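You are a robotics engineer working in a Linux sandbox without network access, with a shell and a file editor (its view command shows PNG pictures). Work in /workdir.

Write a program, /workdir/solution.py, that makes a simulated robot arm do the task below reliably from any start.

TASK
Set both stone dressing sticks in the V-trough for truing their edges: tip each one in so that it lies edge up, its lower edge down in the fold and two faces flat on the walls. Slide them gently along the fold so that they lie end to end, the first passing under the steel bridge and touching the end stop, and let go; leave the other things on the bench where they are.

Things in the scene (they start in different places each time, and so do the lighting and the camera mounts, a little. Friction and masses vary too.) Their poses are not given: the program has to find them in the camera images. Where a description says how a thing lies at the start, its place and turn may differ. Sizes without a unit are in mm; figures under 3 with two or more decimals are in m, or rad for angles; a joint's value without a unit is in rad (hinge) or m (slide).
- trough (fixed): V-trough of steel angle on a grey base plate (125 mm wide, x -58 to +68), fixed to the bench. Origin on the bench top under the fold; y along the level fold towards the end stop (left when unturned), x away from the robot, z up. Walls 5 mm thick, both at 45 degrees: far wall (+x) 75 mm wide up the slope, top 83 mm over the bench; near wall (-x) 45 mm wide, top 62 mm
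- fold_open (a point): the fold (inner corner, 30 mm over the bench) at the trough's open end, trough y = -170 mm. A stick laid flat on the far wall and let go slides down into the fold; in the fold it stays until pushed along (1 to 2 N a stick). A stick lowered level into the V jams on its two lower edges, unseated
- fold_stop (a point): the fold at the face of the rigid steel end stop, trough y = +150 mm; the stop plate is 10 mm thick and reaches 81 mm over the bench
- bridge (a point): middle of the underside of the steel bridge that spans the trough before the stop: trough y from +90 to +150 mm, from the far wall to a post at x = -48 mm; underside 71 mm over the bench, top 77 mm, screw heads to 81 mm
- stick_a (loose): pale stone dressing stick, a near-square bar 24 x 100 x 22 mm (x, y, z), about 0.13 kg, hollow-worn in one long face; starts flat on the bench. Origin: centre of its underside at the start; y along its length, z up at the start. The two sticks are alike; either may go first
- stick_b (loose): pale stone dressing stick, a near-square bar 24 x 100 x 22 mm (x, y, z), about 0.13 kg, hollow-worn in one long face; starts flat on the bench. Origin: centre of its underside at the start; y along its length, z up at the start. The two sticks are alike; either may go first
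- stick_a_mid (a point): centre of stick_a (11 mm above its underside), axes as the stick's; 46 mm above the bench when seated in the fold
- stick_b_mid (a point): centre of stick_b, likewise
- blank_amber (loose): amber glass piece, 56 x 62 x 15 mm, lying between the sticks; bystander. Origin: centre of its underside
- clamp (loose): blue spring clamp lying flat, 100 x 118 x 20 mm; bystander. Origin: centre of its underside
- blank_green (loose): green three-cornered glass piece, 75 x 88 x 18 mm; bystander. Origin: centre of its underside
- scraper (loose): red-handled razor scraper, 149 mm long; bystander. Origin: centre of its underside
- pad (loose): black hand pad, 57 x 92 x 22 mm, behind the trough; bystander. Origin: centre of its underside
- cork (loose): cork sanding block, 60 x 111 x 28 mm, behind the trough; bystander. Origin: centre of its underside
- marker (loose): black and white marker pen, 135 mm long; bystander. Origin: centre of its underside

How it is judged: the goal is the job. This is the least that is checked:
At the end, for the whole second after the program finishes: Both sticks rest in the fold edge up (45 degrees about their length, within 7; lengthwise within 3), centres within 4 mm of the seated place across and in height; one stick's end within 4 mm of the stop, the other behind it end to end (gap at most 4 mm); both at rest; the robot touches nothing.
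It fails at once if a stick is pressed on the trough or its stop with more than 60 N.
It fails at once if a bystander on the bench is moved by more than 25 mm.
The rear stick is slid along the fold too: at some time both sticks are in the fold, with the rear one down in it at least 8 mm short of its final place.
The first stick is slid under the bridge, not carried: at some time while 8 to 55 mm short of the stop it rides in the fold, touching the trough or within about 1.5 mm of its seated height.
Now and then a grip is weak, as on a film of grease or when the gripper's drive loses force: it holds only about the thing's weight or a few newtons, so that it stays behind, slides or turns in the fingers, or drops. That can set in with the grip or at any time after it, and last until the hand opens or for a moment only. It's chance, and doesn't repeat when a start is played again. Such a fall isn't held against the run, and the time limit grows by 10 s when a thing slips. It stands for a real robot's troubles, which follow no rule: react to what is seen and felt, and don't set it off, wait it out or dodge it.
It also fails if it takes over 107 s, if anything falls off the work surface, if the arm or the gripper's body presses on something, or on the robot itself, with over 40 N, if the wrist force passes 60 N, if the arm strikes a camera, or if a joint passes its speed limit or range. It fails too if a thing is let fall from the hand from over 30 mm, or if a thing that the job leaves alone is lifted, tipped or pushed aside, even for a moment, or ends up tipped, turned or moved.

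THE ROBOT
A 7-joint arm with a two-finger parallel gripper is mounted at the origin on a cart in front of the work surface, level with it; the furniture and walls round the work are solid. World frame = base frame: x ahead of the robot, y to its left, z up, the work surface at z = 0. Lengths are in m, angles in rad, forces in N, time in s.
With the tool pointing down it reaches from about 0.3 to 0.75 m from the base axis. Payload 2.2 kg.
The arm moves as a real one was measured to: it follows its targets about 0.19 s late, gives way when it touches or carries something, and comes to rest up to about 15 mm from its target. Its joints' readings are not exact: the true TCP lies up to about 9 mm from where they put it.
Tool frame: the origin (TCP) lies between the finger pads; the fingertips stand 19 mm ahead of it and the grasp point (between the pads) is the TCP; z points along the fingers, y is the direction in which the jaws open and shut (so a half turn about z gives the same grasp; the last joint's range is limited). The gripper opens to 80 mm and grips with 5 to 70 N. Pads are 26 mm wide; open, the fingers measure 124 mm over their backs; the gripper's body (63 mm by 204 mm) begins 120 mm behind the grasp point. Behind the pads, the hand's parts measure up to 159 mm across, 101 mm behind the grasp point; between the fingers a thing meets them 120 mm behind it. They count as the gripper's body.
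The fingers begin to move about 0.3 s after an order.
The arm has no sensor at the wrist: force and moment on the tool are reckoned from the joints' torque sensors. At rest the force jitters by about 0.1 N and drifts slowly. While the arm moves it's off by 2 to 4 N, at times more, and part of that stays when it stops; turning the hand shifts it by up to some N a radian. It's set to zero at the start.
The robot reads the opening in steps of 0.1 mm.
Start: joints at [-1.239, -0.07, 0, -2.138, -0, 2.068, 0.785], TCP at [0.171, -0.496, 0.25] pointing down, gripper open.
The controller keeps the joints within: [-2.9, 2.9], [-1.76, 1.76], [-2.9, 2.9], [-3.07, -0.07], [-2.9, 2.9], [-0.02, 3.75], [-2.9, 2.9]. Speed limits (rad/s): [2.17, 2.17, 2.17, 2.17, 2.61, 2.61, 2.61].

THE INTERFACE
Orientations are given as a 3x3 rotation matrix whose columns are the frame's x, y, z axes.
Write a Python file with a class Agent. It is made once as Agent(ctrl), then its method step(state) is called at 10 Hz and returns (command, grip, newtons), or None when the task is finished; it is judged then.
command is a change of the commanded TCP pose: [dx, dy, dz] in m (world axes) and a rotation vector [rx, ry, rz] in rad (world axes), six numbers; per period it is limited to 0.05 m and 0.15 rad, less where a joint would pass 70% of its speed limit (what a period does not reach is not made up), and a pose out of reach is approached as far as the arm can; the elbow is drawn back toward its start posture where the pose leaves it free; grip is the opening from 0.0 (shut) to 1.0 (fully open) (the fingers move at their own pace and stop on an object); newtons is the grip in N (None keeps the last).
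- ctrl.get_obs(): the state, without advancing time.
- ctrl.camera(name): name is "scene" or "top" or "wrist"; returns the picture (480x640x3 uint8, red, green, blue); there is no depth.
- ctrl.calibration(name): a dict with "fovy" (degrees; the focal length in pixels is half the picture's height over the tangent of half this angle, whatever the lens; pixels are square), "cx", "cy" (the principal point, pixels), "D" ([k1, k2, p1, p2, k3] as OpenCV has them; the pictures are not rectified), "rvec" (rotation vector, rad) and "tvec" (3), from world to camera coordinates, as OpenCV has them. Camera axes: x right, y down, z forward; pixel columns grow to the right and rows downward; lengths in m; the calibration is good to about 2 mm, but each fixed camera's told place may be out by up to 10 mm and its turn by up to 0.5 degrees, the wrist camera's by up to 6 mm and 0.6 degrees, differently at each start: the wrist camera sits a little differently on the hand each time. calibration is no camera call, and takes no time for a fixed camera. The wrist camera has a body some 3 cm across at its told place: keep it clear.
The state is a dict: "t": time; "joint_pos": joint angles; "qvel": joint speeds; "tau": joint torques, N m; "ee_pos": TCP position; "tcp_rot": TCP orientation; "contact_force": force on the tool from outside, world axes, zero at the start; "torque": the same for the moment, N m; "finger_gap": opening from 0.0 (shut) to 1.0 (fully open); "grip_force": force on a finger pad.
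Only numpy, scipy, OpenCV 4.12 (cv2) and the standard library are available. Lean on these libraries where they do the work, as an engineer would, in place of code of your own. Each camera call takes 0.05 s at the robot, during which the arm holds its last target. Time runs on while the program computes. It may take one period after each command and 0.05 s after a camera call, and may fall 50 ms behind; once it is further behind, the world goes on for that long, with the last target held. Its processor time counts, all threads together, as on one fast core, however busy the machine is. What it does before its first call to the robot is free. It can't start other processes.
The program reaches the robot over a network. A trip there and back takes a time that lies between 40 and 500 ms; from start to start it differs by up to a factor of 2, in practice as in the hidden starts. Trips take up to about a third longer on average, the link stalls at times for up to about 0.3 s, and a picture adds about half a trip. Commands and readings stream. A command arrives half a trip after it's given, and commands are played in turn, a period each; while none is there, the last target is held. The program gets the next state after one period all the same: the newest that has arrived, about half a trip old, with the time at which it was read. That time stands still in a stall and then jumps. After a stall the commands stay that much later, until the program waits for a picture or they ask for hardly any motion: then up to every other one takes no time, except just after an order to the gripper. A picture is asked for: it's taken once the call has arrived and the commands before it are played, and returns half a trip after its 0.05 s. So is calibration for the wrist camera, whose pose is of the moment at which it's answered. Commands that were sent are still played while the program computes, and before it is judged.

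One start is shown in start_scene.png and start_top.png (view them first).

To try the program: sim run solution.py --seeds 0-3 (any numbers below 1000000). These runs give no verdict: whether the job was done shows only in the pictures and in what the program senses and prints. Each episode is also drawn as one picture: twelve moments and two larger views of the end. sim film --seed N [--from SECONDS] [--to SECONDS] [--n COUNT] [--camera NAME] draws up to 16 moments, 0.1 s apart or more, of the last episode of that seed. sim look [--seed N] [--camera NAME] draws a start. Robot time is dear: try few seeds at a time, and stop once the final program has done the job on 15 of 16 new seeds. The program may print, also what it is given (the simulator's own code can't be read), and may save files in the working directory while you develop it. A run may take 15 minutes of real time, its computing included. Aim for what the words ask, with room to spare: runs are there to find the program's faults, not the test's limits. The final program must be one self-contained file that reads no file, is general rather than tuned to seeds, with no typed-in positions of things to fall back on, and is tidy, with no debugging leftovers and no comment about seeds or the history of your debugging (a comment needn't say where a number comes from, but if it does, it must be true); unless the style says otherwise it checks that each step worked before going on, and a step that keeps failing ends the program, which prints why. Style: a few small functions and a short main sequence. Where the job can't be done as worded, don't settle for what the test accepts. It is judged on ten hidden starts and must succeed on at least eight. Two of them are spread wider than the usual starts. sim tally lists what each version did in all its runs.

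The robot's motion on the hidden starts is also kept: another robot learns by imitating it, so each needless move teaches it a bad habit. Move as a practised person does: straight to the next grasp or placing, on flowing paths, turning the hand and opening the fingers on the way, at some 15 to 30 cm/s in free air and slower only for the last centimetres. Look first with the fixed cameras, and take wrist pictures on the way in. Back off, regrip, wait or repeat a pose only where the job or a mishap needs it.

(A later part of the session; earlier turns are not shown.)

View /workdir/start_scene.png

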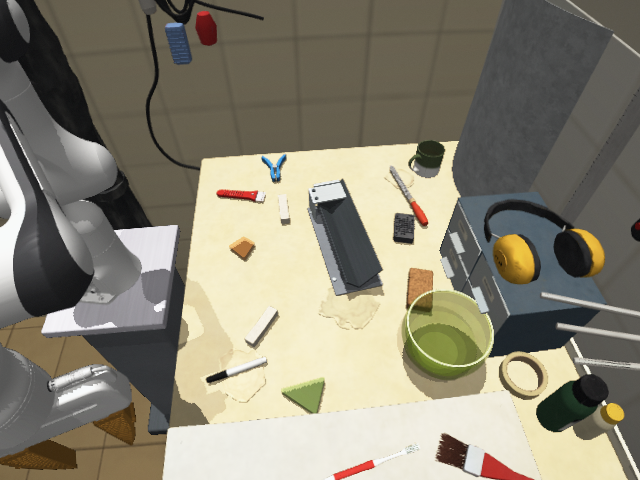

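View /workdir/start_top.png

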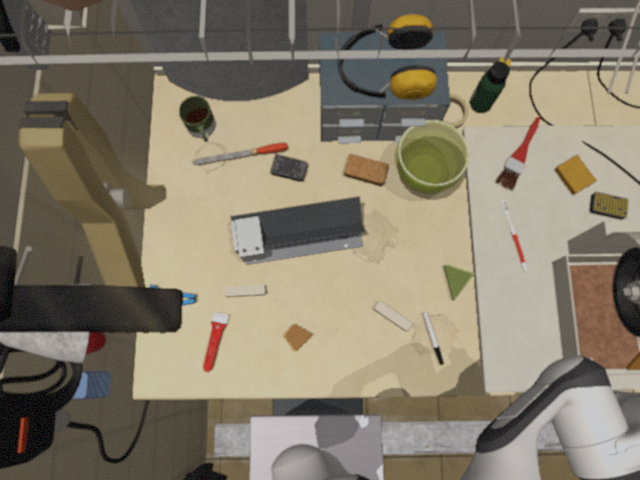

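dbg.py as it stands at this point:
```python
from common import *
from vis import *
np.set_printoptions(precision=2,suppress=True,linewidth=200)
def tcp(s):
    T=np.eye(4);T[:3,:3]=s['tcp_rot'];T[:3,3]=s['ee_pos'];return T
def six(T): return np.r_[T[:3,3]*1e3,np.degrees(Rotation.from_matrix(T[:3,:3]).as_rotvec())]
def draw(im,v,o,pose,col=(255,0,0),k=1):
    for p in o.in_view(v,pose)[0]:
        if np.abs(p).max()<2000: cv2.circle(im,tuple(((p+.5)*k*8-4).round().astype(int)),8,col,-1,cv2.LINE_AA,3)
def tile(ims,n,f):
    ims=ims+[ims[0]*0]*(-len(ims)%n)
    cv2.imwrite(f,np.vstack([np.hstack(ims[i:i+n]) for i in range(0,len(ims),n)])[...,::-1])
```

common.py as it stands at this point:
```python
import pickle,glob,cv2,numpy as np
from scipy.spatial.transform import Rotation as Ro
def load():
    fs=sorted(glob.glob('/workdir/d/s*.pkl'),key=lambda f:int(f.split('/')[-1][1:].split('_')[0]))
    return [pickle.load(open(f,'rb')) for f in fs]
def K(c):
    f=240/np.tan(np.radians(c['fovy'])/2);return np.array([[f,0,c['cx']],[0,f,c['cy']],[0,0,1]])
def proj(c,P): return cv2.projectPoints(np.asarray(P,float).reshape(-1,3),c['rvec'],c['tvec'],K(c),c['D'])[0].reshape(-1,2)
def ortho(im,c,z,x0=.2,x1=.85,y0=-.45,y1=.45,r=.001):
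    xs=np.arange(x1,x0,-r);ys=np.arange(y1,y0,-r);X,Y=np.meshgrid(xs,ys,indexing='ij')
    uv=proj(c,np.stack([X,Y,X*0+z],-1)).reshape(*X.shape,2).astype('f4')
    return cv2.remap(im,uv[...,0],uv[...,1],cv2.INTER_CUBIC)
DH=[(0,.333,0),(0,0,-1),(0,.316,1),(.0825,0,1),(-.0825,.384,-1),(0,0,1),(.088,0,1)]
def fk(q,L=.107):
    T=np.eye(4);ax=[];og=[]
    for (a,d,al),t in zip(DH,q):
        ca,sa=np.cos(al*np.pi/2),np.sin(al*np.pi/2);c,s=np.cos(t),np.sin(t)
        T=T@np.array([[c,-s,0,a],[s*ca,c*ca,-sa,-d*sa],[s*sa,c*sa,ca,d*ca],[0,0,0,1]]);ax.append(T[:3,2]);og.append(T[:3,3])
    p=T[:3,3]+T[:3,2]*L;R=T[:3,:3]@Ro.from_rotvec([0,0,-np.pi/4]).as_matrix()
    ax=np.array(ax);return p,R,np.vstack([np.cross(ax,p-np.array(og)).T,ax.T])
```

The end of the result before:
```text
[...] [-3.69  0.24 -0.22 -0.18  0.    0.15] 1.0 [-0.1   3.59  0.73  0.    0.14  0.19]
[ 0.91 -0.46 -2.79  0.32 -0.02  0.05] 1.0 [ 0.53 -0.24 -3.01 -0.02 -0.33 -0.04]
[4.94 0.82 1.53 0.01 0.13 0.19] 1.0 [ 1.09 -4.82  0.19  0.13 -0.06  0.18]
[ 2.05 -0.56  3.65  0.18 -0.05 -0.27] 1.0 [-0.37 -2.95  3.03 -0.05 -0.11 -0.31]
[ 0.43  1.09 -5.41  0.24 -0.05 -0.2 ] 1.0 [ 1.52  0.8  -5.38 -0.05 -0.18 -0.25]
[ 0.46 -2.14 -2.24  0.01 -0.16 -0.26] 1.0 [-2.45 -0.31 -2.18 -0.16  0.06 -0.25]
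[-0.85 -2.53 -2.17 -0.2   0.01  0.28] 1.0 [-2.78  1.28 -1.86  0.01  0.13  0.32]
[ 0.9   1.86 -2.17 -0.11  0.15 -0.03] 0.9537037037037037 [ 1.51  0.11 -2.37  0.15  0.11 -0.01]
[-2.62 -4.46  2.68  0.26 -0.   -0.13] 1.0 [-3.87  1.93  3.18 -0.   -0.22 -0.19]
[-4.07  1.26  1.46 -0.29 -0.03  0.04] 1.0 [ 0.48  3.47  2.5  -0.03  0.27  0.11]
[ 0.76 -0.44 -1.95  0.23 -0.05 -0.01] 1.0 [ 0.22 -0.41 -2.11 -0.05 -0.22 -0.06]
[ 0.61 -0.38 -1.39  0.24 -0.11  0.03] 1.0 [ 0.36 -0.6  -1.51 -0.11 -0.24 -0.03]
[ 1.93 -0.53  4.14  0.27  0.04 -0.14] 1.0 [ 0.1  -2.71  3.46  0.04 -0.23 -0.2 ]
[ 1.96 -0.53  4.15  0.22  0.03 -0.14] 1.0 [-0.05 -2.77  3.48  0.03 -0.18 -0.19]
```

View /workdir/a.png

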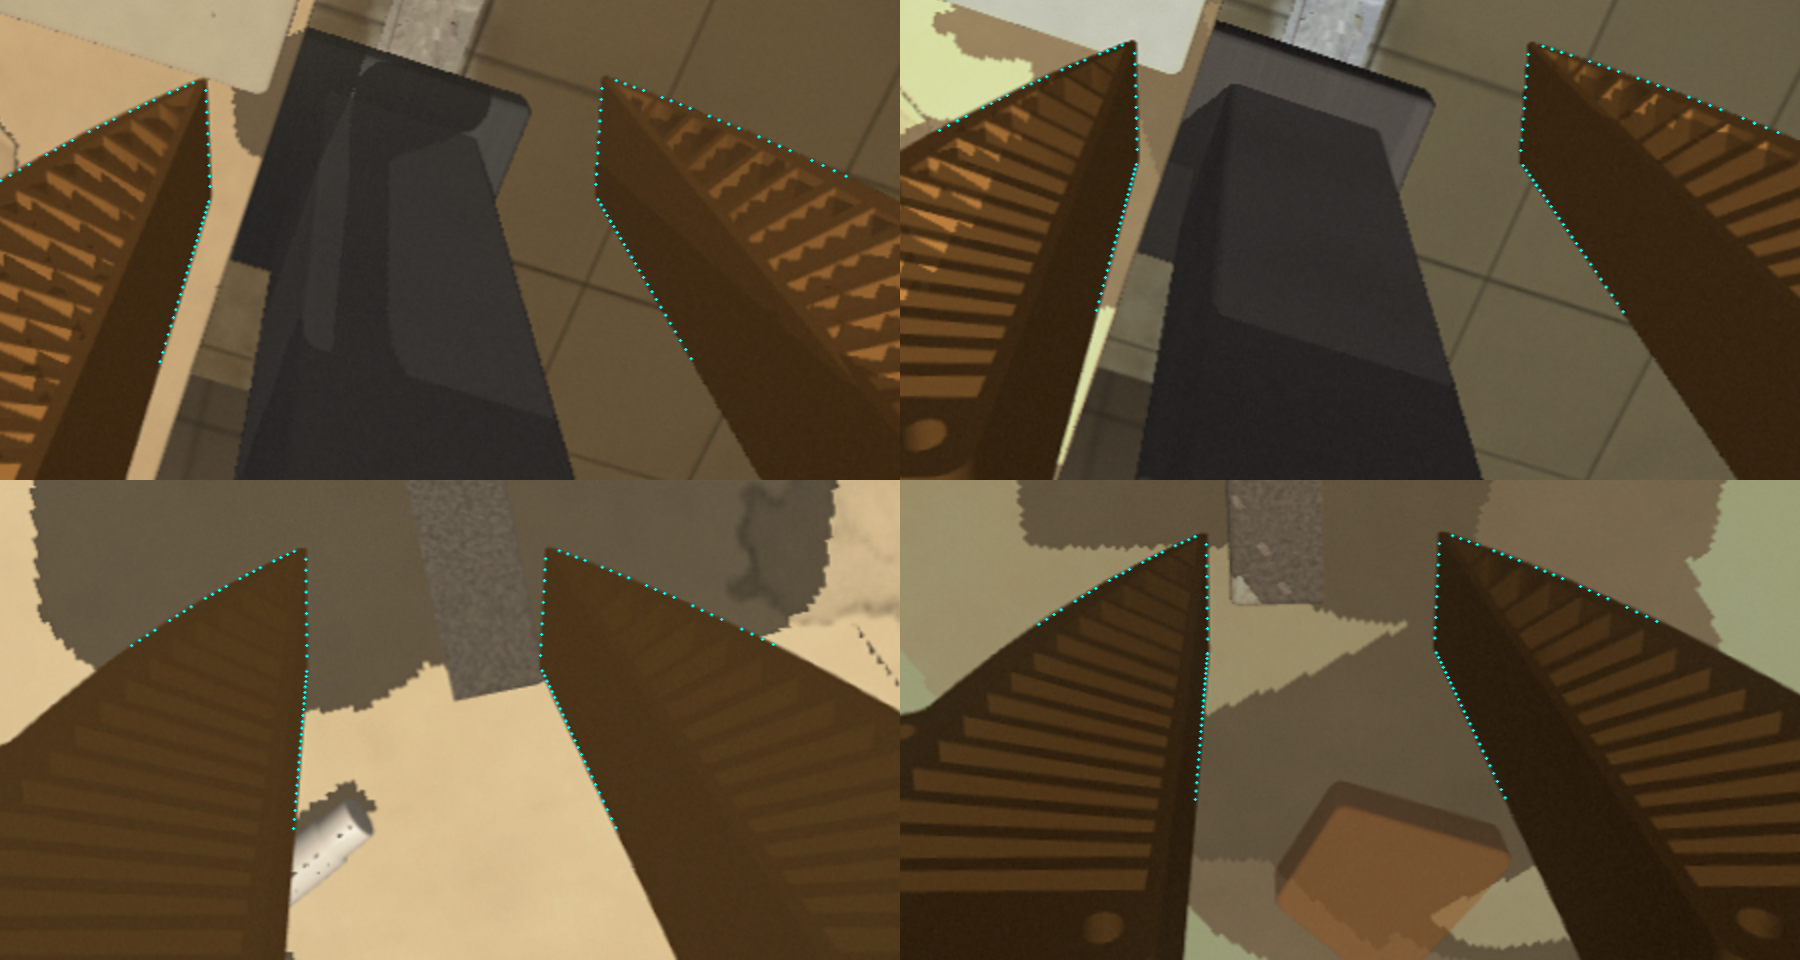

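```bash
cd /workdir; cat >> vis.py <<'E'


FINGER_Z = np.array([19, 9, -1, -11, -21, -31]) * MM
FINGER_THICKNESS = np.array([0.8, 6.8, 12.2, 17.1, 21.3, 25.3]) * MM
PAD = 13 * MM


def finger_outline(gap):
    edges = []
    for side in (1, -1):
        y = side * (gap / 2 + 0.2 * MM)
        back = [(PAD, y + side * t, z) for t, z in zip(FINGER_THICKNESS, FINGER_Z)]
        line = [(-PAD, y, -0.04), (-PAD, y, FINGER_Z[0]), (PAD, y, FINGER_Z[0])] + back[1:]
        edges += [(a, b, (0, y + side * 0.008, -0.02), (-4, 0)) for a, b in zip(line, line[1:])]
    return Outline(edges, 2.5 * MM)


def finger_corners(gap, side):
    profile = [(0, 0.019), (0, -0.08), (0.045, -0.08), (0.035, -0.04), *zip(FINGER_THICKNESS, FINGER_Z)]
    return np.array([(x, side * (gap / 2 + t), z) for t, z in profile for x in (PAD, -PAD)])


CORNERS = np.array([(x, y, z) for x in (-1, 1) for y in (-1, 1) for z in (-1, 1)]) * STICK / 2


def stick_outline(view, pose, weights, spacing=3 * MM):
    """The silhouette of a stick at about this pose."""
    corners = CORNERS - np.sign(CORNERS) * 0.3 * MM
    hull = corners[cv2.convexHull(view.project(apply(pose, corners)).astype(np.float32), returnPoints=False)[:, 0]]
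    return Outline([(a, b, (0, 0, 0), weights) for a, b in zip(hull, np.roll(hull, 1, axis=0))], spacing)
E
cat > t3.py <<'E'
from dbg import *
D=load();wc=D[0]['wrist_c']
ims=[]
def wv(p,mount):
    v=View(p[0],wc,tcp(p[2])@mount)
    for s in(1,-1): v.hide(apply(tcp(p[2]),finger_corners(p[2]['finger_gap']*.08,s)))
    return v
def lines(im,v,T,k=1):
    L=[((53,-170,83),(53,150,83)),((56.6,-170,79.5),(56.6,150,79.5)),((0,-170,30),(0,150,30)),((-31.8,-170,61.8),(-31.8,150,61.8)),((-58,-170,0),(-58,160,0)),((-58,-170,6),(-58,160,6)),((-48,90,77),(47,90,77)),((-48,150,77),(47,150,77)),((-48,90,77),(-48,150,77)),((47,90,77),(47,150,77)),((-48,90,77),(-48,90,6)),((-58,-170,6),(68,-170,6)),((0,-170,30),(53,-170,83))]
    draw(im,v,Outline([(np.array(a)*MM,np.array(b)*MM,(0,0,0),(0,0)) for a,b in L],.005),T,(255,0,0),k)
def tro():
    E=[((55,-170,81.3),(55,150,81.3),(0,0,30),(8,0)),((-58,-170,0),(-58,150,0),(0,0,30),(8,0)),((-40,90,75),(45,90,75),(0,120,77),(0,4)),((47,90,77),(47,150,77),(0,120,77),(0,4))]
    return Outline([(np.array(a)*MM,np.array(b)*MM,np.array(c)*MM,w) for a,b,c,w in E],.005)
for f,st,tr in(('611',(.462,-.124,1.523),(.611,.0866,1.396)),('652',(.490,-.069,2.521),(.652,.0215,1.3975))):
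    pics=pickle.load(open('d/e_%s.pkl'%f,'rb'))[1]
    v=View(pics[0][0],wc,CAMERA_MOUNT);o=finger_outline(pics[0][2]['finger_gap']*.08)
    h,q=refine(v,o,search(v,o,np.eye(4),(.009,.009),cell=.0015),[.0035]*3+[.005]*3);M=inv(h)@CAMERA_MOUNT;print(six(h),q)
    for i in(1,2,3,4):
        v=wv(pics[i],M);S=frame((st[0],st[1],.011),(0,0,st[2]-np.pi/2));o=stick_outline(v,S,(16,0))
        S=search(v,o,S,(.025,.025),np.radians([-8,-4,0,4,8]));o=stick_outline(v,S,(16,0));S,q=refine(v,o,S,[.01,.01,.005,.008,.008,.1]);print(i,six(S),q,six(inv(tcp(pics[i][2]))@S)[:3])
        if i==1: im=cv2.resize(v.rgb,None,fx=1.5,fy=1.5);draw(im,v,o,S,k=1.5);ims.append(im)
    for i in(6,7,8,11):
        v=wv(pics[i],M);T=frame((tr[0],tr[1],0),(0,0,tr[2]-np.pi/2))@frame((-.012,.005,0))
        T=search(v,tro(),T,(.025,.025),np.radians([-2,0,2]));T,q=refine(v,tro(),T,[.01,.01,.005,.008,.008,.02],(12,6,3));print(i,six(T),q)
        if i in (6,11): im=cv2.resize(v.rgb,None,fx=1.5,fy=1.5);lines(im,v,T,1.5);ims.append(im)
tile([ims[i] for i in (0,3,1,4,2,5)],2,'a.png')
E
python3 t3.py
```

View /workdir/a.png

```text
[ 0.48 -0.44 -2.1   0.26  0.01  0.05] 1.0
1 [ 463.19 -123.58   24.68    0.09    0.36   -1.74] 0.8829787234042553 [-0.64  8.56 65.61]
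2 [ 463.28 -122.23   22.89    0.1     0.01   -1.67] 0.9042553191489362 [ 0.58  5.54 27.8 ]
3 [ 463.23 -120.96   21.33    0.2     0.1    -1.62] 0.9042553191489362 [ 1.26  2.7  -0.23]
4 [ 464.75 -121.92   14.15    0.59    0.89   -6.8 ] 0.9607843137254902 [ 0.92 -0.33  7.43]
6 [609.79  93.42  -0.07  -0.18   0.01  -8.87] 0.9529411764705882
7 [609.01  93.09   0.66  -0.21   0.07  -8.95] 0.9594594594594594
8 [608.69  92.4    0.77  -0.1    0.01  -8.94] 0.8653846153846153
11 [603.35  77.8   -0.35  -0.17   0.01  -9.02] 1.0
[ 1.62 -0.51  4.01  0.31  0.06 -0.11] 1.0
1 [503.36 -79.1   23.21   0.18  -0.38  56.07] 0.8723404255319149 [22.36 -5.6  66.01]
2 [503.34 -77.82  21.17   0.19  -0.55  56.13] 0.8936170212765957 [19.38 -4.3  28.81]
3 [503.34 -76.58  20.91  -0.16  -0.09  56.2 ] 0.8936170212765957 [17.14 -2.78  0.21]
4 [503.16 -76.94  12.7    0.32  -1.36  55.39] 0.875 [15.03 -0.06  9.12]
6 [663.65  19.38  -0.18  -0.45  -0.1   -8.34] 0.723404255319149
7 [663.62  19.12   0.46  -0.36  -0.16  -8.35] 0.7209302325581395
8 [663.37  18.78   0.69  -0.37  -0.15  -8.2 ] 0.7375
11 [659.42  17.67   0.14  -0.54   0.04  -8.14] 0.9242424242424242
```

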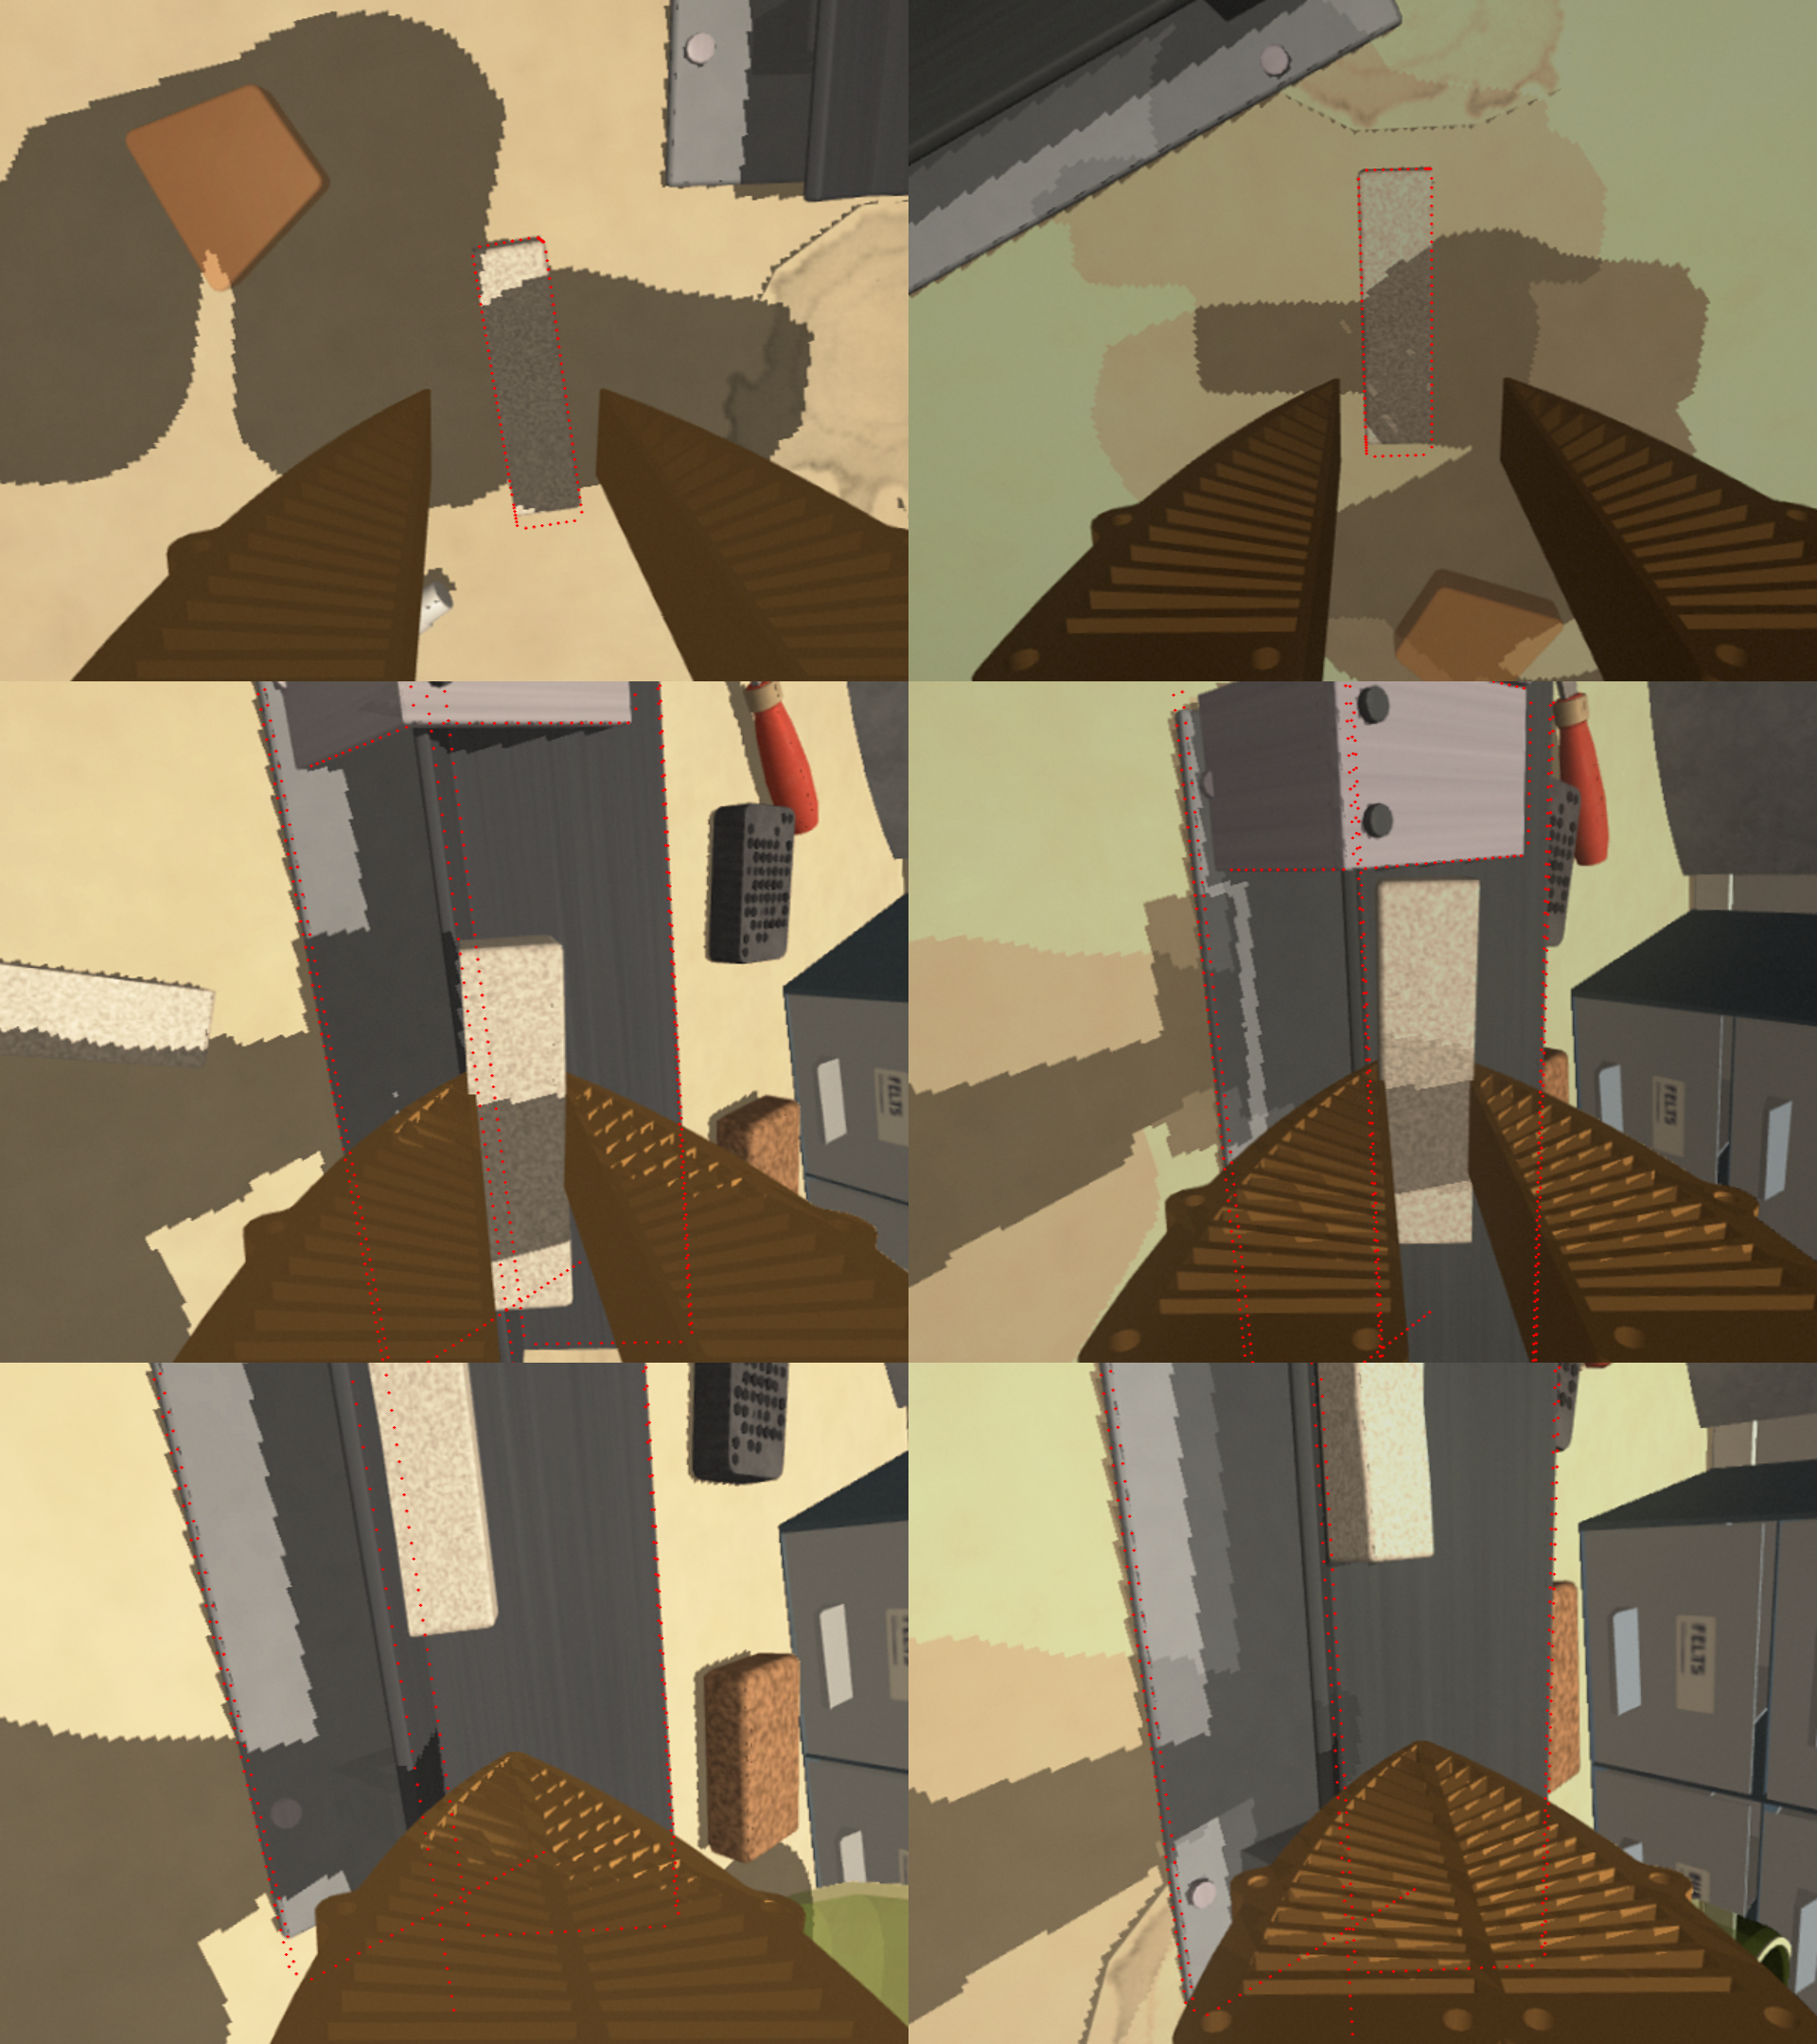

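```bash
cd /workdir; cat > t4.py <<'E'
from dbg import *
D=load();wc=D[0]['wrist_c']
ims=[]
for f,st,h in(('611',(.463,-.1215,-1.7),(.48,-.44,-2.1,.26,0,.05)),('652',(.503,-.0775,56.1),(1.62,-.51,4,.31,.06,-.11))):
    pics=pickle.load(open('d/e_%s.pkl'%f,'rb'))[1];M=inv(frame(np.array(h[:3])*MM,np.radians(h[3:])))@CAMERA_MOUNT
    for i in(1,3):
        v=View(pics[i][0],wc,tcp(pics[i][2])@M);S=frame((st[0],st[1],.024),(0,0,np.radians(st[2])))
        X,Y=np.meshgrid(np.arange(-.025,.025,.000125),np.arange(-.065,.065,.000125));uv=v.project(apply(S,np.stack([X,Y,X*0],-1)))
        m=v.sample(uv);t=np.clip(128+(m[...,0]-np.median(m[...,0]))*700,0,255).astype('u1');t=cv2.merge([t]*3);c=cv2.remap(v.rgb,uv.astype('f4'),None,1)
        for a in(t,c): cv2.rectangle(a,(104,120),(296,920),(255,0,0))
        ims+=[t] if i==1 else [c]
tile(ims,4,'a.png')
E
python3 t4.py
```

View /workdir/a.png

```text
/workdir/t4.py:9: RuntimeWarning: invalid value encountered in cast
  m=v.sample(uv);t=np.clip(128+(m[...,0]-np.median(m[...,0]))*700,0,255).astype('u1');t=cv2.merge([t]*3);c=cv2.remap(v.rgb,uv.astype('f4'),None,1)
```

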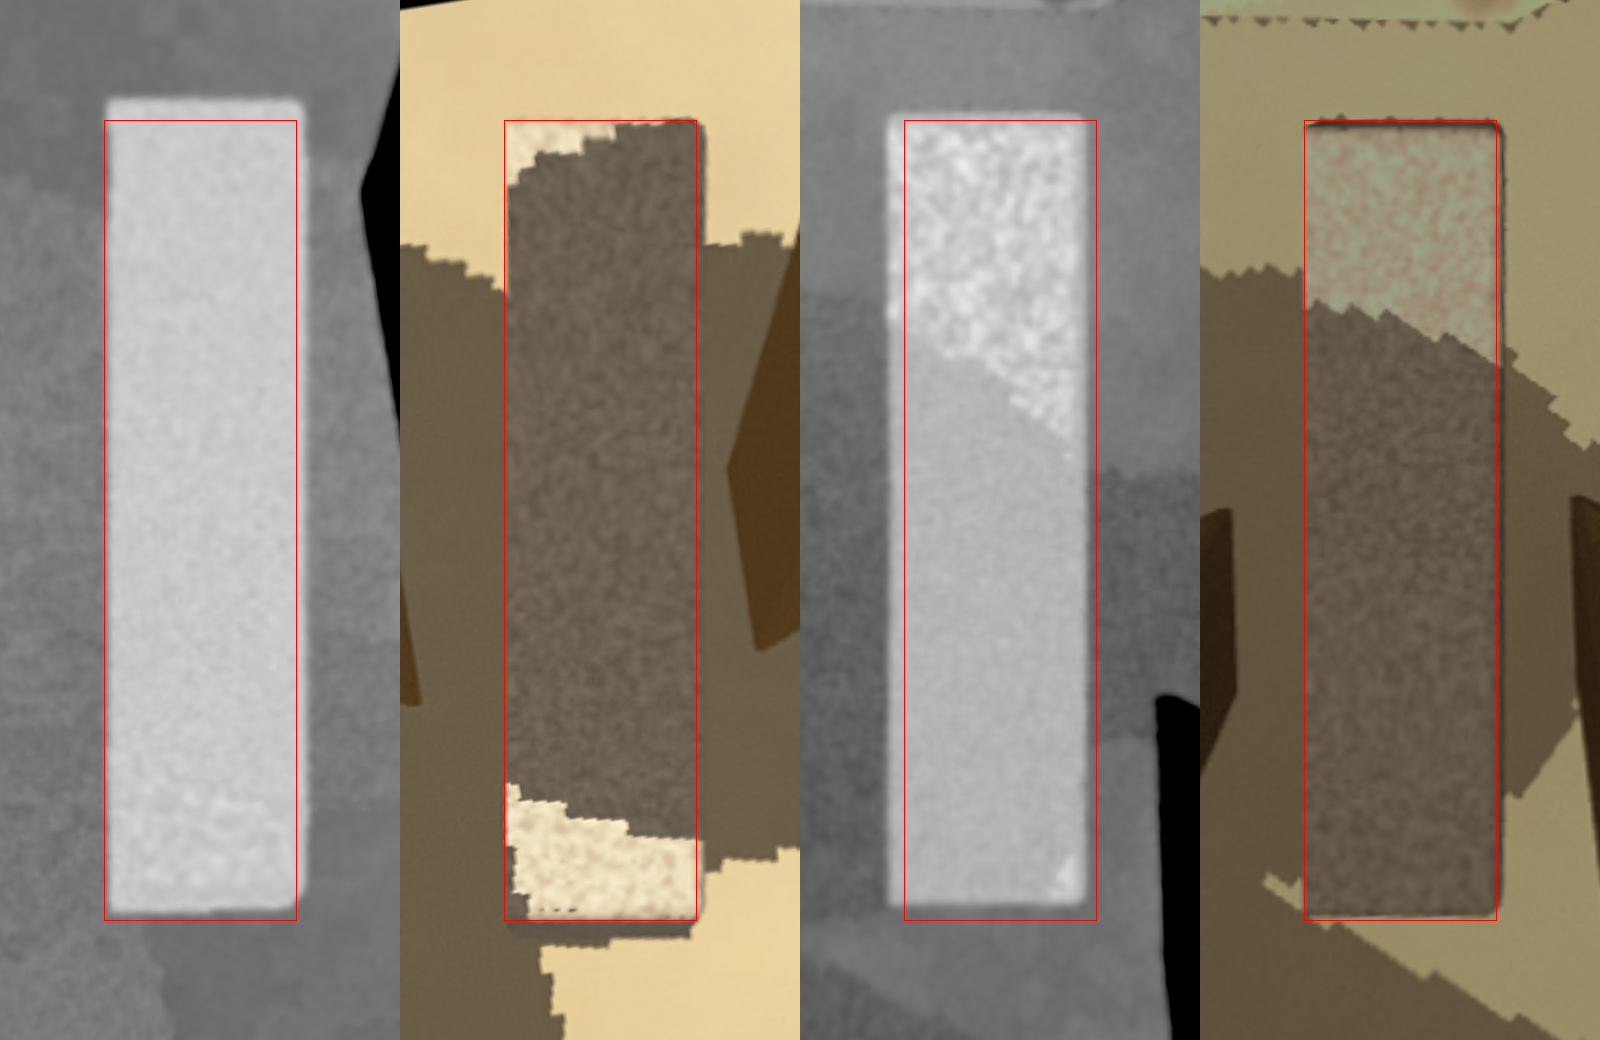

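```bash
cd /workdir; cat > solution.py <<'E'
"""Lay two stone sticks edge up in a V-trough and slide them end to end against its stop.

The fixed cameras give rough places, and a wrist picture on the way in refines each one. A stick
is gripped from above, laid flat on the far wall and let go, so that it slides into the fold.
One push with the shut fingers then takes both sticks under the bridge to the stop.
Poses are 4x4 matrices. A stick's pose is at its centre, with y along its length.
"""
import cv2
import numpy as np
from numpy.linalg import inv, norm
from scipy.interpolate import BSpline
from scipy.optimize import least_squares

cv2.setNumThreads(1)
MM = 1e-3


class Failure(Exception):
    """A step has kept failing."""


def frame(xyz=(0, 0, 0), rotvec=(0, 0, 0)):
    pose = np.eye(4)
    pose[:3, :3] = cv2.Rodrigues(np.array(rotvec, float))[0]
    pose[:3, 3] = xyz
    return pose


def apply(pose, points):
    return np.asarray(points) @ pose[:3, :3].T + pose[:3, 3]


def change(a, b):
    """Shift and rotation vector from pose a to pose b, in world axes."""
    turn = b[:3, :3] @ a[:3, :3].T
    sine = (turn - turn.T)[[2, 0, 1], [1, 2, 0]] / 2
    angle = np.arctan2(norm(sine), (np.trace(turn) - 1) / 2)
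    return np.r_[b[:3, 3] - a[:3, 3], sine / np.sinc(angle / np.pi)]


def heading(vector):
    return np.arctan2(vector[1], vector[0])


def raised(pose, height):
    return frame((0, 0, height)) @ pose


def backed(hand, distance):
    return hand @ frame((0, 0, -distance))


# ---------------------------------------------------------------- geometry

STICK = np.array([24, 100, 22]) * MM
TIP, PAD = 19 * MM, 13 * MM                 # fingertips ahead of the TCP; half a pad's width
FINGER_Z = np.array([19, 9, -1, -11, -21, -31]) * MM
FINGER_THICKNESS = np.array([0.8, 6.8, 12.2, 17.1, 21.3, 25.3]) * MM
FULL_OPENING = 80 * MM
CAMERA_MOUNT = frame((0.07253, -0.01653, -0.16583), (-0.19268, -0.19455, 1.56268))
UPRIGHT = frame(rotvec=np.array([1, 1, 0]) * np.pi / np.sqrt(2))    # hand down, its x along y
WALL = frame((0, 0, 30 * MM), (0, -np.pi / 4, 0))   # in the trough: at the fold, x up the far wall
STOP_Y = 150 * MM

SLOTS = (22 * MM, -93 * MM)     # where the sticks go in: clear of the bridge and of each other
LAY_X = 39 * MM                 # stick's centre up the far wall, leaving room for the lower finger
GRIP_HEIGHT = 12 * MM           # TCP above the stick's centre
PUSH_HEIGHT = 60 * MM           # TCP above the bench when pushing
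OPENING, RELEASE_OPENING, GRIP_FORCE = 46 * MM, 29 * MM, 40
FAST, NEAR, SLIDE, CREEP = 0.28, 0.12, 0.06, 0.025      # m/s
TRIES = 4


def seat(trough, y):
    return trough @ WALL @ frame((STICK[0] / 2, y, STICK[2] / 2))


def along(trough, pose):
    return apply(inv(trough), pose[:3, 3])[1]


# ---------------------------------------------------------------- vision

class View:
    """An undistorted picture as two maps: tint (log of blue over yellow) and log brightness.
    Tint hardly changes in shadow; it rises from the fingers to the bench, the stone and the steel."""

    def __init__(self, rgb, calibration, pose=None):
        f = rgb.shape[0] / 2 / np.tan(np.radians(calibration["fovy"]) / 2)
        self.K = np.array([[f, 0, calibration["cx"]], [0, f, calibration["cy"]], [0, 0, 1]])
        self.pose = inv(frame(calibration["tvec"], calibration["rvec"])) if pose is None else pose
        rgb = cv2.undistort(rgb, self.K, np.asarray(calibration["D"])).astype(np.float32)
        r, g, b = cv2.split(np.log(cv2.GaussianBlur(rgb, (0, 0), 0.7) + 4))
        self.maps = cv2.merge([b - (r + g) / 2, (r + g + b) / 3])

    def project(self, points):
        p = apply(inv(self.pose), points) @ self.K.T
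        return p[..., :2] / p[..., 2:]

    def sample(self, pixels):
        return cv2.remap(self.maps, pixels.astype(np.float32), None, cv2.INTER_LINEAR,
                         borderValue=(np.nan,) * 4)

    def hide(self, corners):
        """Blank out a convex body."""
        mask = np.zeros(self.maps.shape[:2], np.uint8)
        cv2.fillConvexPoly(mask, cv2.convexHull(self.project(corners).round().astype(np.int32)), 1)
        self.maps[cv2.dilate(mask, np.ones((5, 5))) > 0] = np.nan


class Outline:
    """Points on a thing's edges. An edge is (start, end, a point on its inner side, weights);
    the weights scale the inward step in tint and brightness to a response of 1 or more."""

    def __init__(self, edges, signed=True):
        rows = []
        for a, b, inner, weights in edges:
            a, b = np.array(a), np.array(b)
            shares = np.linspace(0, 1, int(2.2 * np.sqrt(norm(b - a) / MM)) + 2)[1:-1]
            rows += [np.r_[a + (b - a) * s, b - a, inner, weights] for s in shares]
        self.points, self.runs, self.inner, self.weights = np.split(np.array(rows), [3, 6, 9], axis=1)
        self.signed = signed

    def in_view(self, view, pose):
        """The points' pixels and inward normals."""
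        pixels, ahead, inner = (view.project(apply(pose, p))
                                for p in (self.points, self.points + 0.01 * self.runs, self.inner))
        normals = (ahead - pixels)[:, ::-1] * [1, -1]
        normals *= np.sign(np.sum(normals * (inner - pixels), axis=1, keepdims=True))
        return pixels, normals / (norm(normals, axis=1, keepdims=True) + 1e-9)

    def response(self, view, pixels, step):
        response = np.sum((view.sample(pixels + step) - view.sample(pixels - step)) * self.weights, axis=-1)
        return response if self.signed else np.abs(response)


def finger_outline(gap):
    edges = []
    for side in (1, -1):
        y = side * (gap / 2 + 0.2 * MM)
        back = [(PAD, y + side * t, z) for t, z in zip(FINGER_THICKNESS, FINGER_Z)]
        line = [(-PAD, y, -0.04), (-PAD, y, TIP), (PAD, y, TIP)] + back[1:]
        edges += [(a, b, (0, y + side * 0.008, -0.02), (-4, 0)) for a, b in zip(line, line[1:])]
    return Outline(edges)


def finger_corners(gap, side):
    profile = [(0, TIP), (0, -0.08), (0.045, -0.08), (0.035, -0.04), *zip(FINGER_THICKNESS, FINGER_Z)]
    return np.array([(x, side * (gap / 2 + t), z) for t, z in profile for x in (PAD, -PAD)])


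STICK_CORNERS = (2 * np.array(list(np.ndindex(2, 2, 2))) - 1) * (STICK / 2 + np.array([0.2, -0.3, 0]) * MM)


def stick_outline(view, pose, on_bench):
    """The silhouette of a stick at about this pose."""
    pixels = view.project(apply(pose, STICK_CORNERS)).astype(np.float32)
    hull = STICK_CORNERS[cv2.convexHull(pixels, returnPoints=False)[:, 0]]
    return Outline([(a, b, (0, 0, 0), (16, 0)) for a, b in zip(hull, np.roll(hull, 1, axis=0))], on_bench)


def trough_outline(view, pose):
    """The far rim, the base plate's near edge, the open end and the bridge."""
    steel, bridge = ((0, 0, 30), (8, 0)), ((0, 120, 77), (0, 4))
    rim = (53.5, 82.5) if apply(inv(pose), view.pose[:3, 3]) @ (1, 0, 1) < 0.096 else (56.4, 79.7)
    edges = [((rim[0], -170, rim[1]), (rim[0], 150, rim[1]), *steel),
             ((-58, -170, 1), (-58, 150, 1), *steel),
             ((-58, -170, 1), (-40, -170, 1), *steel),
             ((-30, 90, 76), (45, 90, 76), *bridge),
             ((47, 90, 77), (47, 150, 77), *bridge)]
    return Outline([(*np.array(edge[:3]) * MM, edge[3]) for edge in edges])


def search(view, outline, pose, reach, turns=(0,), cell=2.5 * MM):
    """The best match over shifts along the pose's x and y and turns about its z."""
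    dx, dy = np.meshgrid(*(np.arange(-r, r + cell / 2, cell) for r in reach))
    shifts = np.c_[dx.ravel(), dy.ravel()] @ pose[:3, :2].T
    width = max(1.5, 0.8 * cell * view.K[0, 0] / norm(pose[:3, 3] - view.pose[:3, 3]))
    matches = []
    for turn in turns:
        turned = pose @ frame(rotvec=(0, 0, turn))
        pixels = view.project(apply(turned, outline.points) + shifts[:, None])
        response = outline.response(view, pixels, outline.in_view(view, turned)[1] * width)
        scores = np.nan_to_num(np.clip(response, -1, 1)).mean(axis=1)
        matches.append((scores.max(), frame(shifts[scores.argmax()]) @ turned))
    return max(matches, key=lambda match: match[0])[1]


def refine(view, outline, pose, spread, reaches=(8, 4, 3)):
    """Fit a pose to the edges within so many pixels; spread says how far each of its six freedoms
    may be out. Returns the pose and the share of the visible outline that lies on an edge."""
    def moved(x):
        return pose @ frame(*np.split(x * spread, 2))

    def misfit(x):
        error = np.sum((view.project(apply(moved(x), outline.points)) - edge) * normals, axis=1)[found]
        return np.r_[np.sign(error) * softness * np.sqrt(np.log1p((error / softness) ** 2)), x]

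    x = np.zeros(6)
    for reach in reaches:
        softness = reach / 3
        pixels, normals = outline.in_view(view, moved(x))
        offsets = np.arange(-reach, reach + 0.1, 0.25)
        response = outline.response(view, pixels + offsets[:, None, None] * normals, 1.25 * normals)
        visible = np.isfinite(response[len(offsets) // 2])
        response = np.nan_to_num(response)
        found = visible & (response.max(axis=0) > 0.4)
        edge = pixels + offsets[response.argmax(axis=0), None] * normals
        fit = least_squares(misfit, x, method="lm", max_nfev=60, xtol=1e-3, ftol=1e-3)
        x = fit.x
    return moved(x), np.sum(np.abs(fit.fun[:-6]) < 1.25) / max(visible.sum(), 0.4 * len(pixels))


def blobs(view, height, tints, lengths, widths):
    """Poses of the oblong patches at this height whose tint over the bench's is in a range."""
    cell, corner = 3 * MM, np.array([0.22, -0.42])
    x, y = np.meshgrid(np.arange(corner[0], 0.80, cell), np.arange(corner[1], 0.44, cell))
    tint = view.sample(view.project(np.dstack([x, y, np.full_like(x, height)])))[..., 0]
    tint -= np.nanpercentile(tint, 40)
    mask = cv2.morphologyEx(cv2.inRange(tint, *tints), cv2.MORPH_OPEN, np.ones((3, 3)))
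    poses = []
    for contour in cv2.findContours(mask, cv2.RETR_EXTERNAL, cv2.CHAIN_APPROX_SIMPLE)[0]:
        centre, size, angle = cv2.minAreaRect(contour)
        if lengths[0] < max(size) * cell < lengths[1] and widths[0] < min(size) * cell < widths[1]:
            yaw = (np.radians(angle) + (size[0] < size[1]) * np.pi / 2) % np.pi - np.pi / 2
            poses.append(frame((*(corner + np.array(centre) * cell), height), (0, 0, yaw)))
    return poses


def fit_trough(view, guess, reach, spread):
    outline = trough_outline(view, guess)
    return refine(view, outline, search(view, outline, guess, reach, (-0.03, 0, 0.03)), spread)


def fit_bench_stick(view, guess, reach, height_spread):
    pose = search(view, stick_outline(view, guess, True), guess, (reach, reach), np.linspace(-0.14, 0.14, 5))
    return refine(view, stick_outline(view, pose, True), pose, (0.01, 0.01, height_spread, 0.003, 0.003, 0.1))


def find_troughs(view):
    fits = [fit_trough(view, blob @ frame((-0.008, 0.005, -0.04)), (0.02, 0.025), (0.01, 0.01, 0, 0, 0, 0.05))
            for blob in blobs(view, 0.04, (0.08, 9), (0.30, 0.42), (0.10, 0.22))]
    return [fit for fit in fits if fit[1] > 0.5]


def find_sticks(view):
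    fits = [fit_bench_stick(view, blob, 0.008, 0)
            for blob in blobs(view, STICK[2] / 2, (0.05, 0.18), (0.08, 0.135), (0.016, 0.055))]
    return [fit for fit in fits if fit[1] > 0.6]


def merge(fits):
    """Average the sightings of one thing; the best attested things come first."""
    things = []
    for pose, quality in sorted(fits, key=lambda fit: -fit[1]):
        twin = next((thing for thing in things if norm(thing[0][:3, 3] - pose[:3, 3]) < 0.045), None)
        if twin is None:
            things.append([pose.copy(), quality])
        else:
            twin[0][:3, 3] = (twin[0][:3, 3] + pose[:3, 3]) / 2
            twin[1] += quality
    return [pose for pose, _ in sorted(things, key=lambda thing: -thing[1])]


def fit_held_stick(view, hand):
    """The stick's pose in the hand, where it may have slid or turned between the pads."""
    guess = hand @ UPRIGHT @ frame((0, 0, -GRIP_HEIGHT))
    fits = []
    for pitch in (0, -0.25, 0.25):
        pose = guess @ frame(rotvec=(pitch, 0, 0))
        outline = stick_outline(view, pose, False)
        pose = search(view, outline, pose, (0, 0.025))
        fits.append(refine(view, outline, pose, (0.0005, 0.01, 0.004, 0.03, 0.003, 0.003), (12, 6, 3)))
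        if fits[-1][1] > 0.8:
            break
    pose, quality = max(fits, key=lambda fit: fit[1])
    return inv(hand) @ (pose if quality > 0.5 else guess)


def fit_seated_stick(view, trough, y, reach):
    """Where along the fold a stick is seated, or None if none is near y."""
    guess = seat(trough, y)
    pose = search(view, stick_outline(view, guess, False), guess, (0, reach))
    pose, quality = refine(view, stick_outline(view, pose, False), pose, (0.001, 0.01, 0.001, 0.005, 0.01, 0.01))
    y = along(trough, pose)
    error = change(seat(trough, y), pose)
    return y if quality > 0.6 and norm(error[:3]) < 4 * MM and norm(error[3:]) < 0.1 else None


# ---------------------------------------------------------------- arm

LINKS = [(0, 0.333, 0), (0, 0, -1), (0, 0.316, 1), (0.0825, 0, 1),      # modified DH: a, d and
         (-0.0825, 0.384, -1), (0, 0, 1), (0.088, 0, 1)]                # alpha in quarter turns
TOOL = frame((0, 0, 0.2933), (0, 0, -np.pi / 4))
STICTION = np.array([0.006, 0.014, 0.006, 0.015, 0.02, 0.01, 0.018])    # rad by which a joint trails
TURN_RATE, JOINT_RATE = 1.2, 1.25   # rad/s


def kinematics(q):
    """The TCP's pose and the seven joints' frames."""
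    pose, joints = np.eye(4), []
    for (a, d, twist), c, s in zip(LINKS, np.cos(q), np.sin(q)):
        flat = 1 - abs(twist)
        pose = pose @ np.array([[c, -s, 0, a], [s * flat, c * flat, -twist, -d * twist],
                                [s * twist, c * twist, flat, d * flat], [0, 0, 0, 1]])
        joints.append(pose)
    return pose @ TOOL, np.array(joints)


def posture(hand):
    """Rough joints for a pose, with the elbow up and the wrist not flipped."""
    bearing = heading(backed(hand, 0.3)[:3, 3])
    roll = (bearing - heading(hand[:3, 0]) + np.pi / 4 + np.pi) % (2 * np.pi) - np.pi
    return np.array([bearing, 0.2, 0, -2.4, 0, 2.6 + 1.1 * np.arccos(min(1, -hand[2, 2])), roll])


def solve(hand, q):
    """Joints for a pose: those nearest q if the pose is near q's, else those nearest its posture."""
    if norm(change(kinematics(q)[0], hand) * [3, 3, 3, 1, 1, 1]) > 0.45:
        q = posture(hand)
    for _ in range(25):
        pose, joints = kinematics(q)
        error, axes = change(pose, hand), joints[:, :3, 2]
        if norm(error) < 1e-4:
            break
        jacobian = np.c_[np.cross(axes, pose[:3, 3] - joints[:, :3, 3]), axes].T
        q = q + jacobian.T @ np.linalg.solve(jacobian @ jacobian.T + 4e-4 * np.eye(6), error)
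    return q


def plan(q, poses, speed, end_speed):
    """Joints for each period of a smooth path that rounds the poses and ends at the last, slowing
    to end_speed for its last 15 mm. Interpolating joints keeps the wrist from flipping where
    tilting the hand stretches it straight."""
    knots = [q]
    for pose in poses:
        knots.append(solve(pose, knots[-1]))
    degree = min(2, len(poses))
    spline = BSpline(np.r_[[0] * degree, np.linspace(0, 1, len(knots) - degree + 1), [1] * degree], knots, degree)
    shares = np.linspace(0, 1, 50)
    path = spline(shares)
    hands = [kinematics(joints)[0] for joints in path]
    steps = np.array([change(a, b) for a, b in zip(hands, hands[1:])])
    lengths = norm(steps[:, :3], axis=1)
    left = np.cumsum(lengths[::-1])[::-1]
    speeds = np.interp(left, (0.015, 0.035), (end_speed or speed, speed))
    times = np.r_[0, np.cumsum(np.max([lengths / speeds, norm(steps[:, 3:], axis=1) / TURN_RATE,
                                       np.abs(np.diff(path, axis=0)).max(axis=1) / JOINT_RATE], axis=0))]
    pace = np.convolve(np.ones(int(times[-1] * 10) + 1), np.hanning(7 if speed > NEAR else 5)[1:-1])
    return spline(np.interp(np.cumsum(pace) / pace.sum() * times[-1], times, shares))


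class Robot:
    """Motions are generators that yield one command a period."""

    def __init__(self, ctrl):
        self.ctrl, self.state = ctrl, ctrl.get_obs()
        self.q = np.array(self.state["joint_pos"])      # where the commands so far lead
        self.lead = np.zeros(7)                         # how far the targets lead the joints
        self.opening = FULL_OPENING
        self.lens, self.mount = None, None

    @property
    def hand(self):
        pose = frame(self.state["ee_pos"])
        pose[:3, :3] = self.state["tcp_rot"]
        return pose

    @property
    def goal(self):
        return kinematics(self.q)[0]

    @property
    def gap(self):
        return self.state["finger_gap"] * FULL_OPENING

    def command(self, q):
        before = kinematics(self.q + self.lead)[0]
        self.lead = np.clip(self.lead + 4 * (q - self.q), -STICTION, STICTION)
        self.q = q
        return change(before, kinematics(q + self.lead)[0]), self.opening / FULL_OPENING, GRIP_FORCE

    def wait(self, periods, until=lambda: False):
        for _ in range(periods):
            if until():
                return
            yield self.command(self.q)

    def move(self, poses, speed=FAST, end_speed=None, until=lambda: False):
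        """Returns whether the move was cut short."""
        for q in plan(self.q, poses, speed, end_speed):
            if until():
                return True
            yield self.command(q)
        return False

    def resists(self, direction, newtons):
        """A test for a rise, from now on, in the force against a direction."""
        rest = np.array(self.state["contact_force"])
        return lambda: (rest - self.state["contact_force"]) @ direction > newtons

    def fixed_view(self, name):
        return View(self.ctrl.camera(name), self.ctrl.calibration(name))

    def look(self):
        """A wrist picture with the fingers blanked out; the next move starts from where the arm is."""
        yield from self.wait(2)
        rgb = self.ctrl.camera("wrist")
        self.state = self.ctrl.get_obs()
        self.q = np.array(self.state["joint_pos"])
        view = View(rgb, self.lens, CAMERA_MOUNT)
        if self.mount is None:      # the fingers in the first picture show how the camera sits
            outline = finger_outline(self.gap)
            guess = search(view, outline, np.eye(4), (0.009, 0.009), cell=1.5 * MM)
            fingers, quality = refine(view, outline, guess, (0.0035,) * 3 + (0.005,) * 3)
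            self.mount = inv(fingers) @ CAMERA_MOUNT if quality > 0.6 else CAMERA_MOUNT
        view.pose = self.hand @ self.mount
        for side in (1, -1):
            view.hide(apply(self.hand, finger_corners(self.gap, side)))
        return view
E
cp solution.py part1.py
cat > t5.py <<'E'
from common import load,pickle
from part1 import *
import time
np.set_printoptions(precision=1,suppress=True,linewidth=200)
def s3(T): return np.r_[T[:3,3]*1e3,np.degrees(heading(T[:3,0]))]
D=load()
for d in D:
    t=time.time();V=[View(d[n],d[n+'_c']) for n in('top','scene')]
    tr=[f for v in V for f in find_troughs(v)];st=[f for v in V for f in find_sticks(v)];t=time.time()-t
    print('%.2f'%t,[(s3(p),round(float(q),2)) for p,q in tr]);print('    ',[(s3(p)[[0,1,3]].tolist().__repr__() and s3(p)[[0,1,3]],round(float(q),2)) for p,q in st],len(merge(st)))
E
python3 t5.py | sed 's/array//g'
```

```text
0.14 [(([637.1, -55.3,   0. ,  -9.8]), 0.93), (([649.7, -68.2,   0. ,  -9.5]), 0.93)]
     [(([530.6, 234.9, -73. ]), 0.99), (([485.7, -30.5, -67.7]), 1.0), (([541.3, 222.1, -73.6]), 1.0), (([496.2, -43.2, -65.2]), 1.0)] 2
0.13 [(([678. , -25.9,   0. , -11.5]), 0.93), (([672.4, -16. ,   0. , -11.3]), 1.0)]
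     [(([525.9, 128.2, -86.6]), 1.0), (([ 475.9, -198.1,  -55.8]), 1.0), (([516.3, 138.6, -88.2]), 1.0), (([ 466.7, -191.2,  -54.1]), 1.0)] 2
0.13 [(([620.3,  -8.6,   0. ,  -1.8]), 0.93), (([606.9,  -1.3,   0. ,  -1.3]), 0.93)]
     [(([491.2, 159. , -93.3]), 1.0), (([ 371.7, -220.3,   26.3]), 1.0), (([477.4, 164.1,  87.1]), 1.0), (([ 360.2, -213.3,   25.5]), 1.0)] 2
0.12 [(([606.1,  81.7,   0. , -10.2]), 0.93), (([607. ,  82.9,   0. ,  -8.8]), 0.92)]
     [(([465.7, 137. ,  59.9]), 1.0), (([ 460.5, -127.8,   -2.3]), 1.0), (([464.3, 139.5,  57.9]), 1.0), (([ 459.1, -120.8,   -1.6]), 1.0)] 2
0.20 [(([630.5, -35.1,   0. ,  -4.8]), 0.84), (([632.3, -35.1,   0. ,  -4.5]), 0.93)]
     [(([498.9,  67.4,  76.1]), 1.0), (([498.1, -89. , -13.9]), 1.0), (([500.7, -80.6, -11.9]), 0.77)] 2
0.13 [(([646.3,  17.3,   0. , -10.3]), 0.86), (([651.3,  20.4,   0. ,  -9. ]), 0.93)]
     [(([426.2, 101.2,  56. ]), 1.0), (([488.6, -73.2,  55.7]), 1.0), (([423.9, 106.7,  48.8]), 0.61), (([489. , -67.5,  48.2]), 0.71)] 2
0.12 [(([676.4,   5.7,   0. ,  -2.6]), 0.97), (([679.1,  16.5,   0. ,  -2.5]), 0.97)]
     [(([559.2, 221.4,   7.9]), 1.0), (([ 377.7, -222.2,   65.4]), 1.0), (([560.5, 232.3,   7.4]), 0.84), (([ 377.7, -209.4,   62.8]), 0.9)] 2
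0.13 [(([613.4, 128.9,   0. ,  -6.3]), 0.93), (([608.8, 131.5,   0. ,  -6.1]), 0.93)]
     [(([496.1,  88.8, -14.1]), 1.0), (([455.2, -64.8,  80.9]), 1.0), (([490.5, 106.9, -11.9]), 0.78), (([447.8, -49.5,  83. ]), 0.63)] 2
0.16 [(([611.2,  41. ,   0. ,   6. ]), 0.93), (([620.5,  40.3,   0. ,   7. ]), 0.93)]
     [(([430.5, 235.8,  61.7]), 0.84), (([ 470.2, -139.5,  -68.8]), 1.0)] 2
0.15 [(([596.6,  22.8,   0. ,  -0.5]), 0.93), (([581.7,  31.4,   0. ,  -0. ]), 0.99)]
     [(([423.3, 173. ,  83.2]), 1.0), (([ 418.5, -166.8,   43.3]), 1.0), (([404.9, 180.6,  83.7]), 0.99), (([ 401.7, -160.1,   40.8]), 0.98)] 2
0.13 [(([594.8,   5.2,   0. ,  -8. ]), 0.93), (([603. ,  15. ,   0. ,  -7.8]), 1.0)]
     [(([431.1, 166.7,  23.5]), 1.0), (([790.6,  62.4, -61.2]), 0.61), (([ 427.6, -105.9,   48.8]), 1.0), (([434.9, 178.1,  22.4]), 1.0), (([430.8, -96.3,  45. ]), 0.98)] 3
0.13 [(([618.8, -40.6,   0. , -11. ]), 0.92), (([623.6, -46.7,   0. , -10.3]), 0.93)]
     [(([380.2, 184.1, -57. ]), 1.0), (([ 487.4, -240.1,    4.7]), 1.0), (([382.6, 178.3, -56.4]), 1.0), (([ 490.1, -243.1,    3.4]), 1.0)] 2
```

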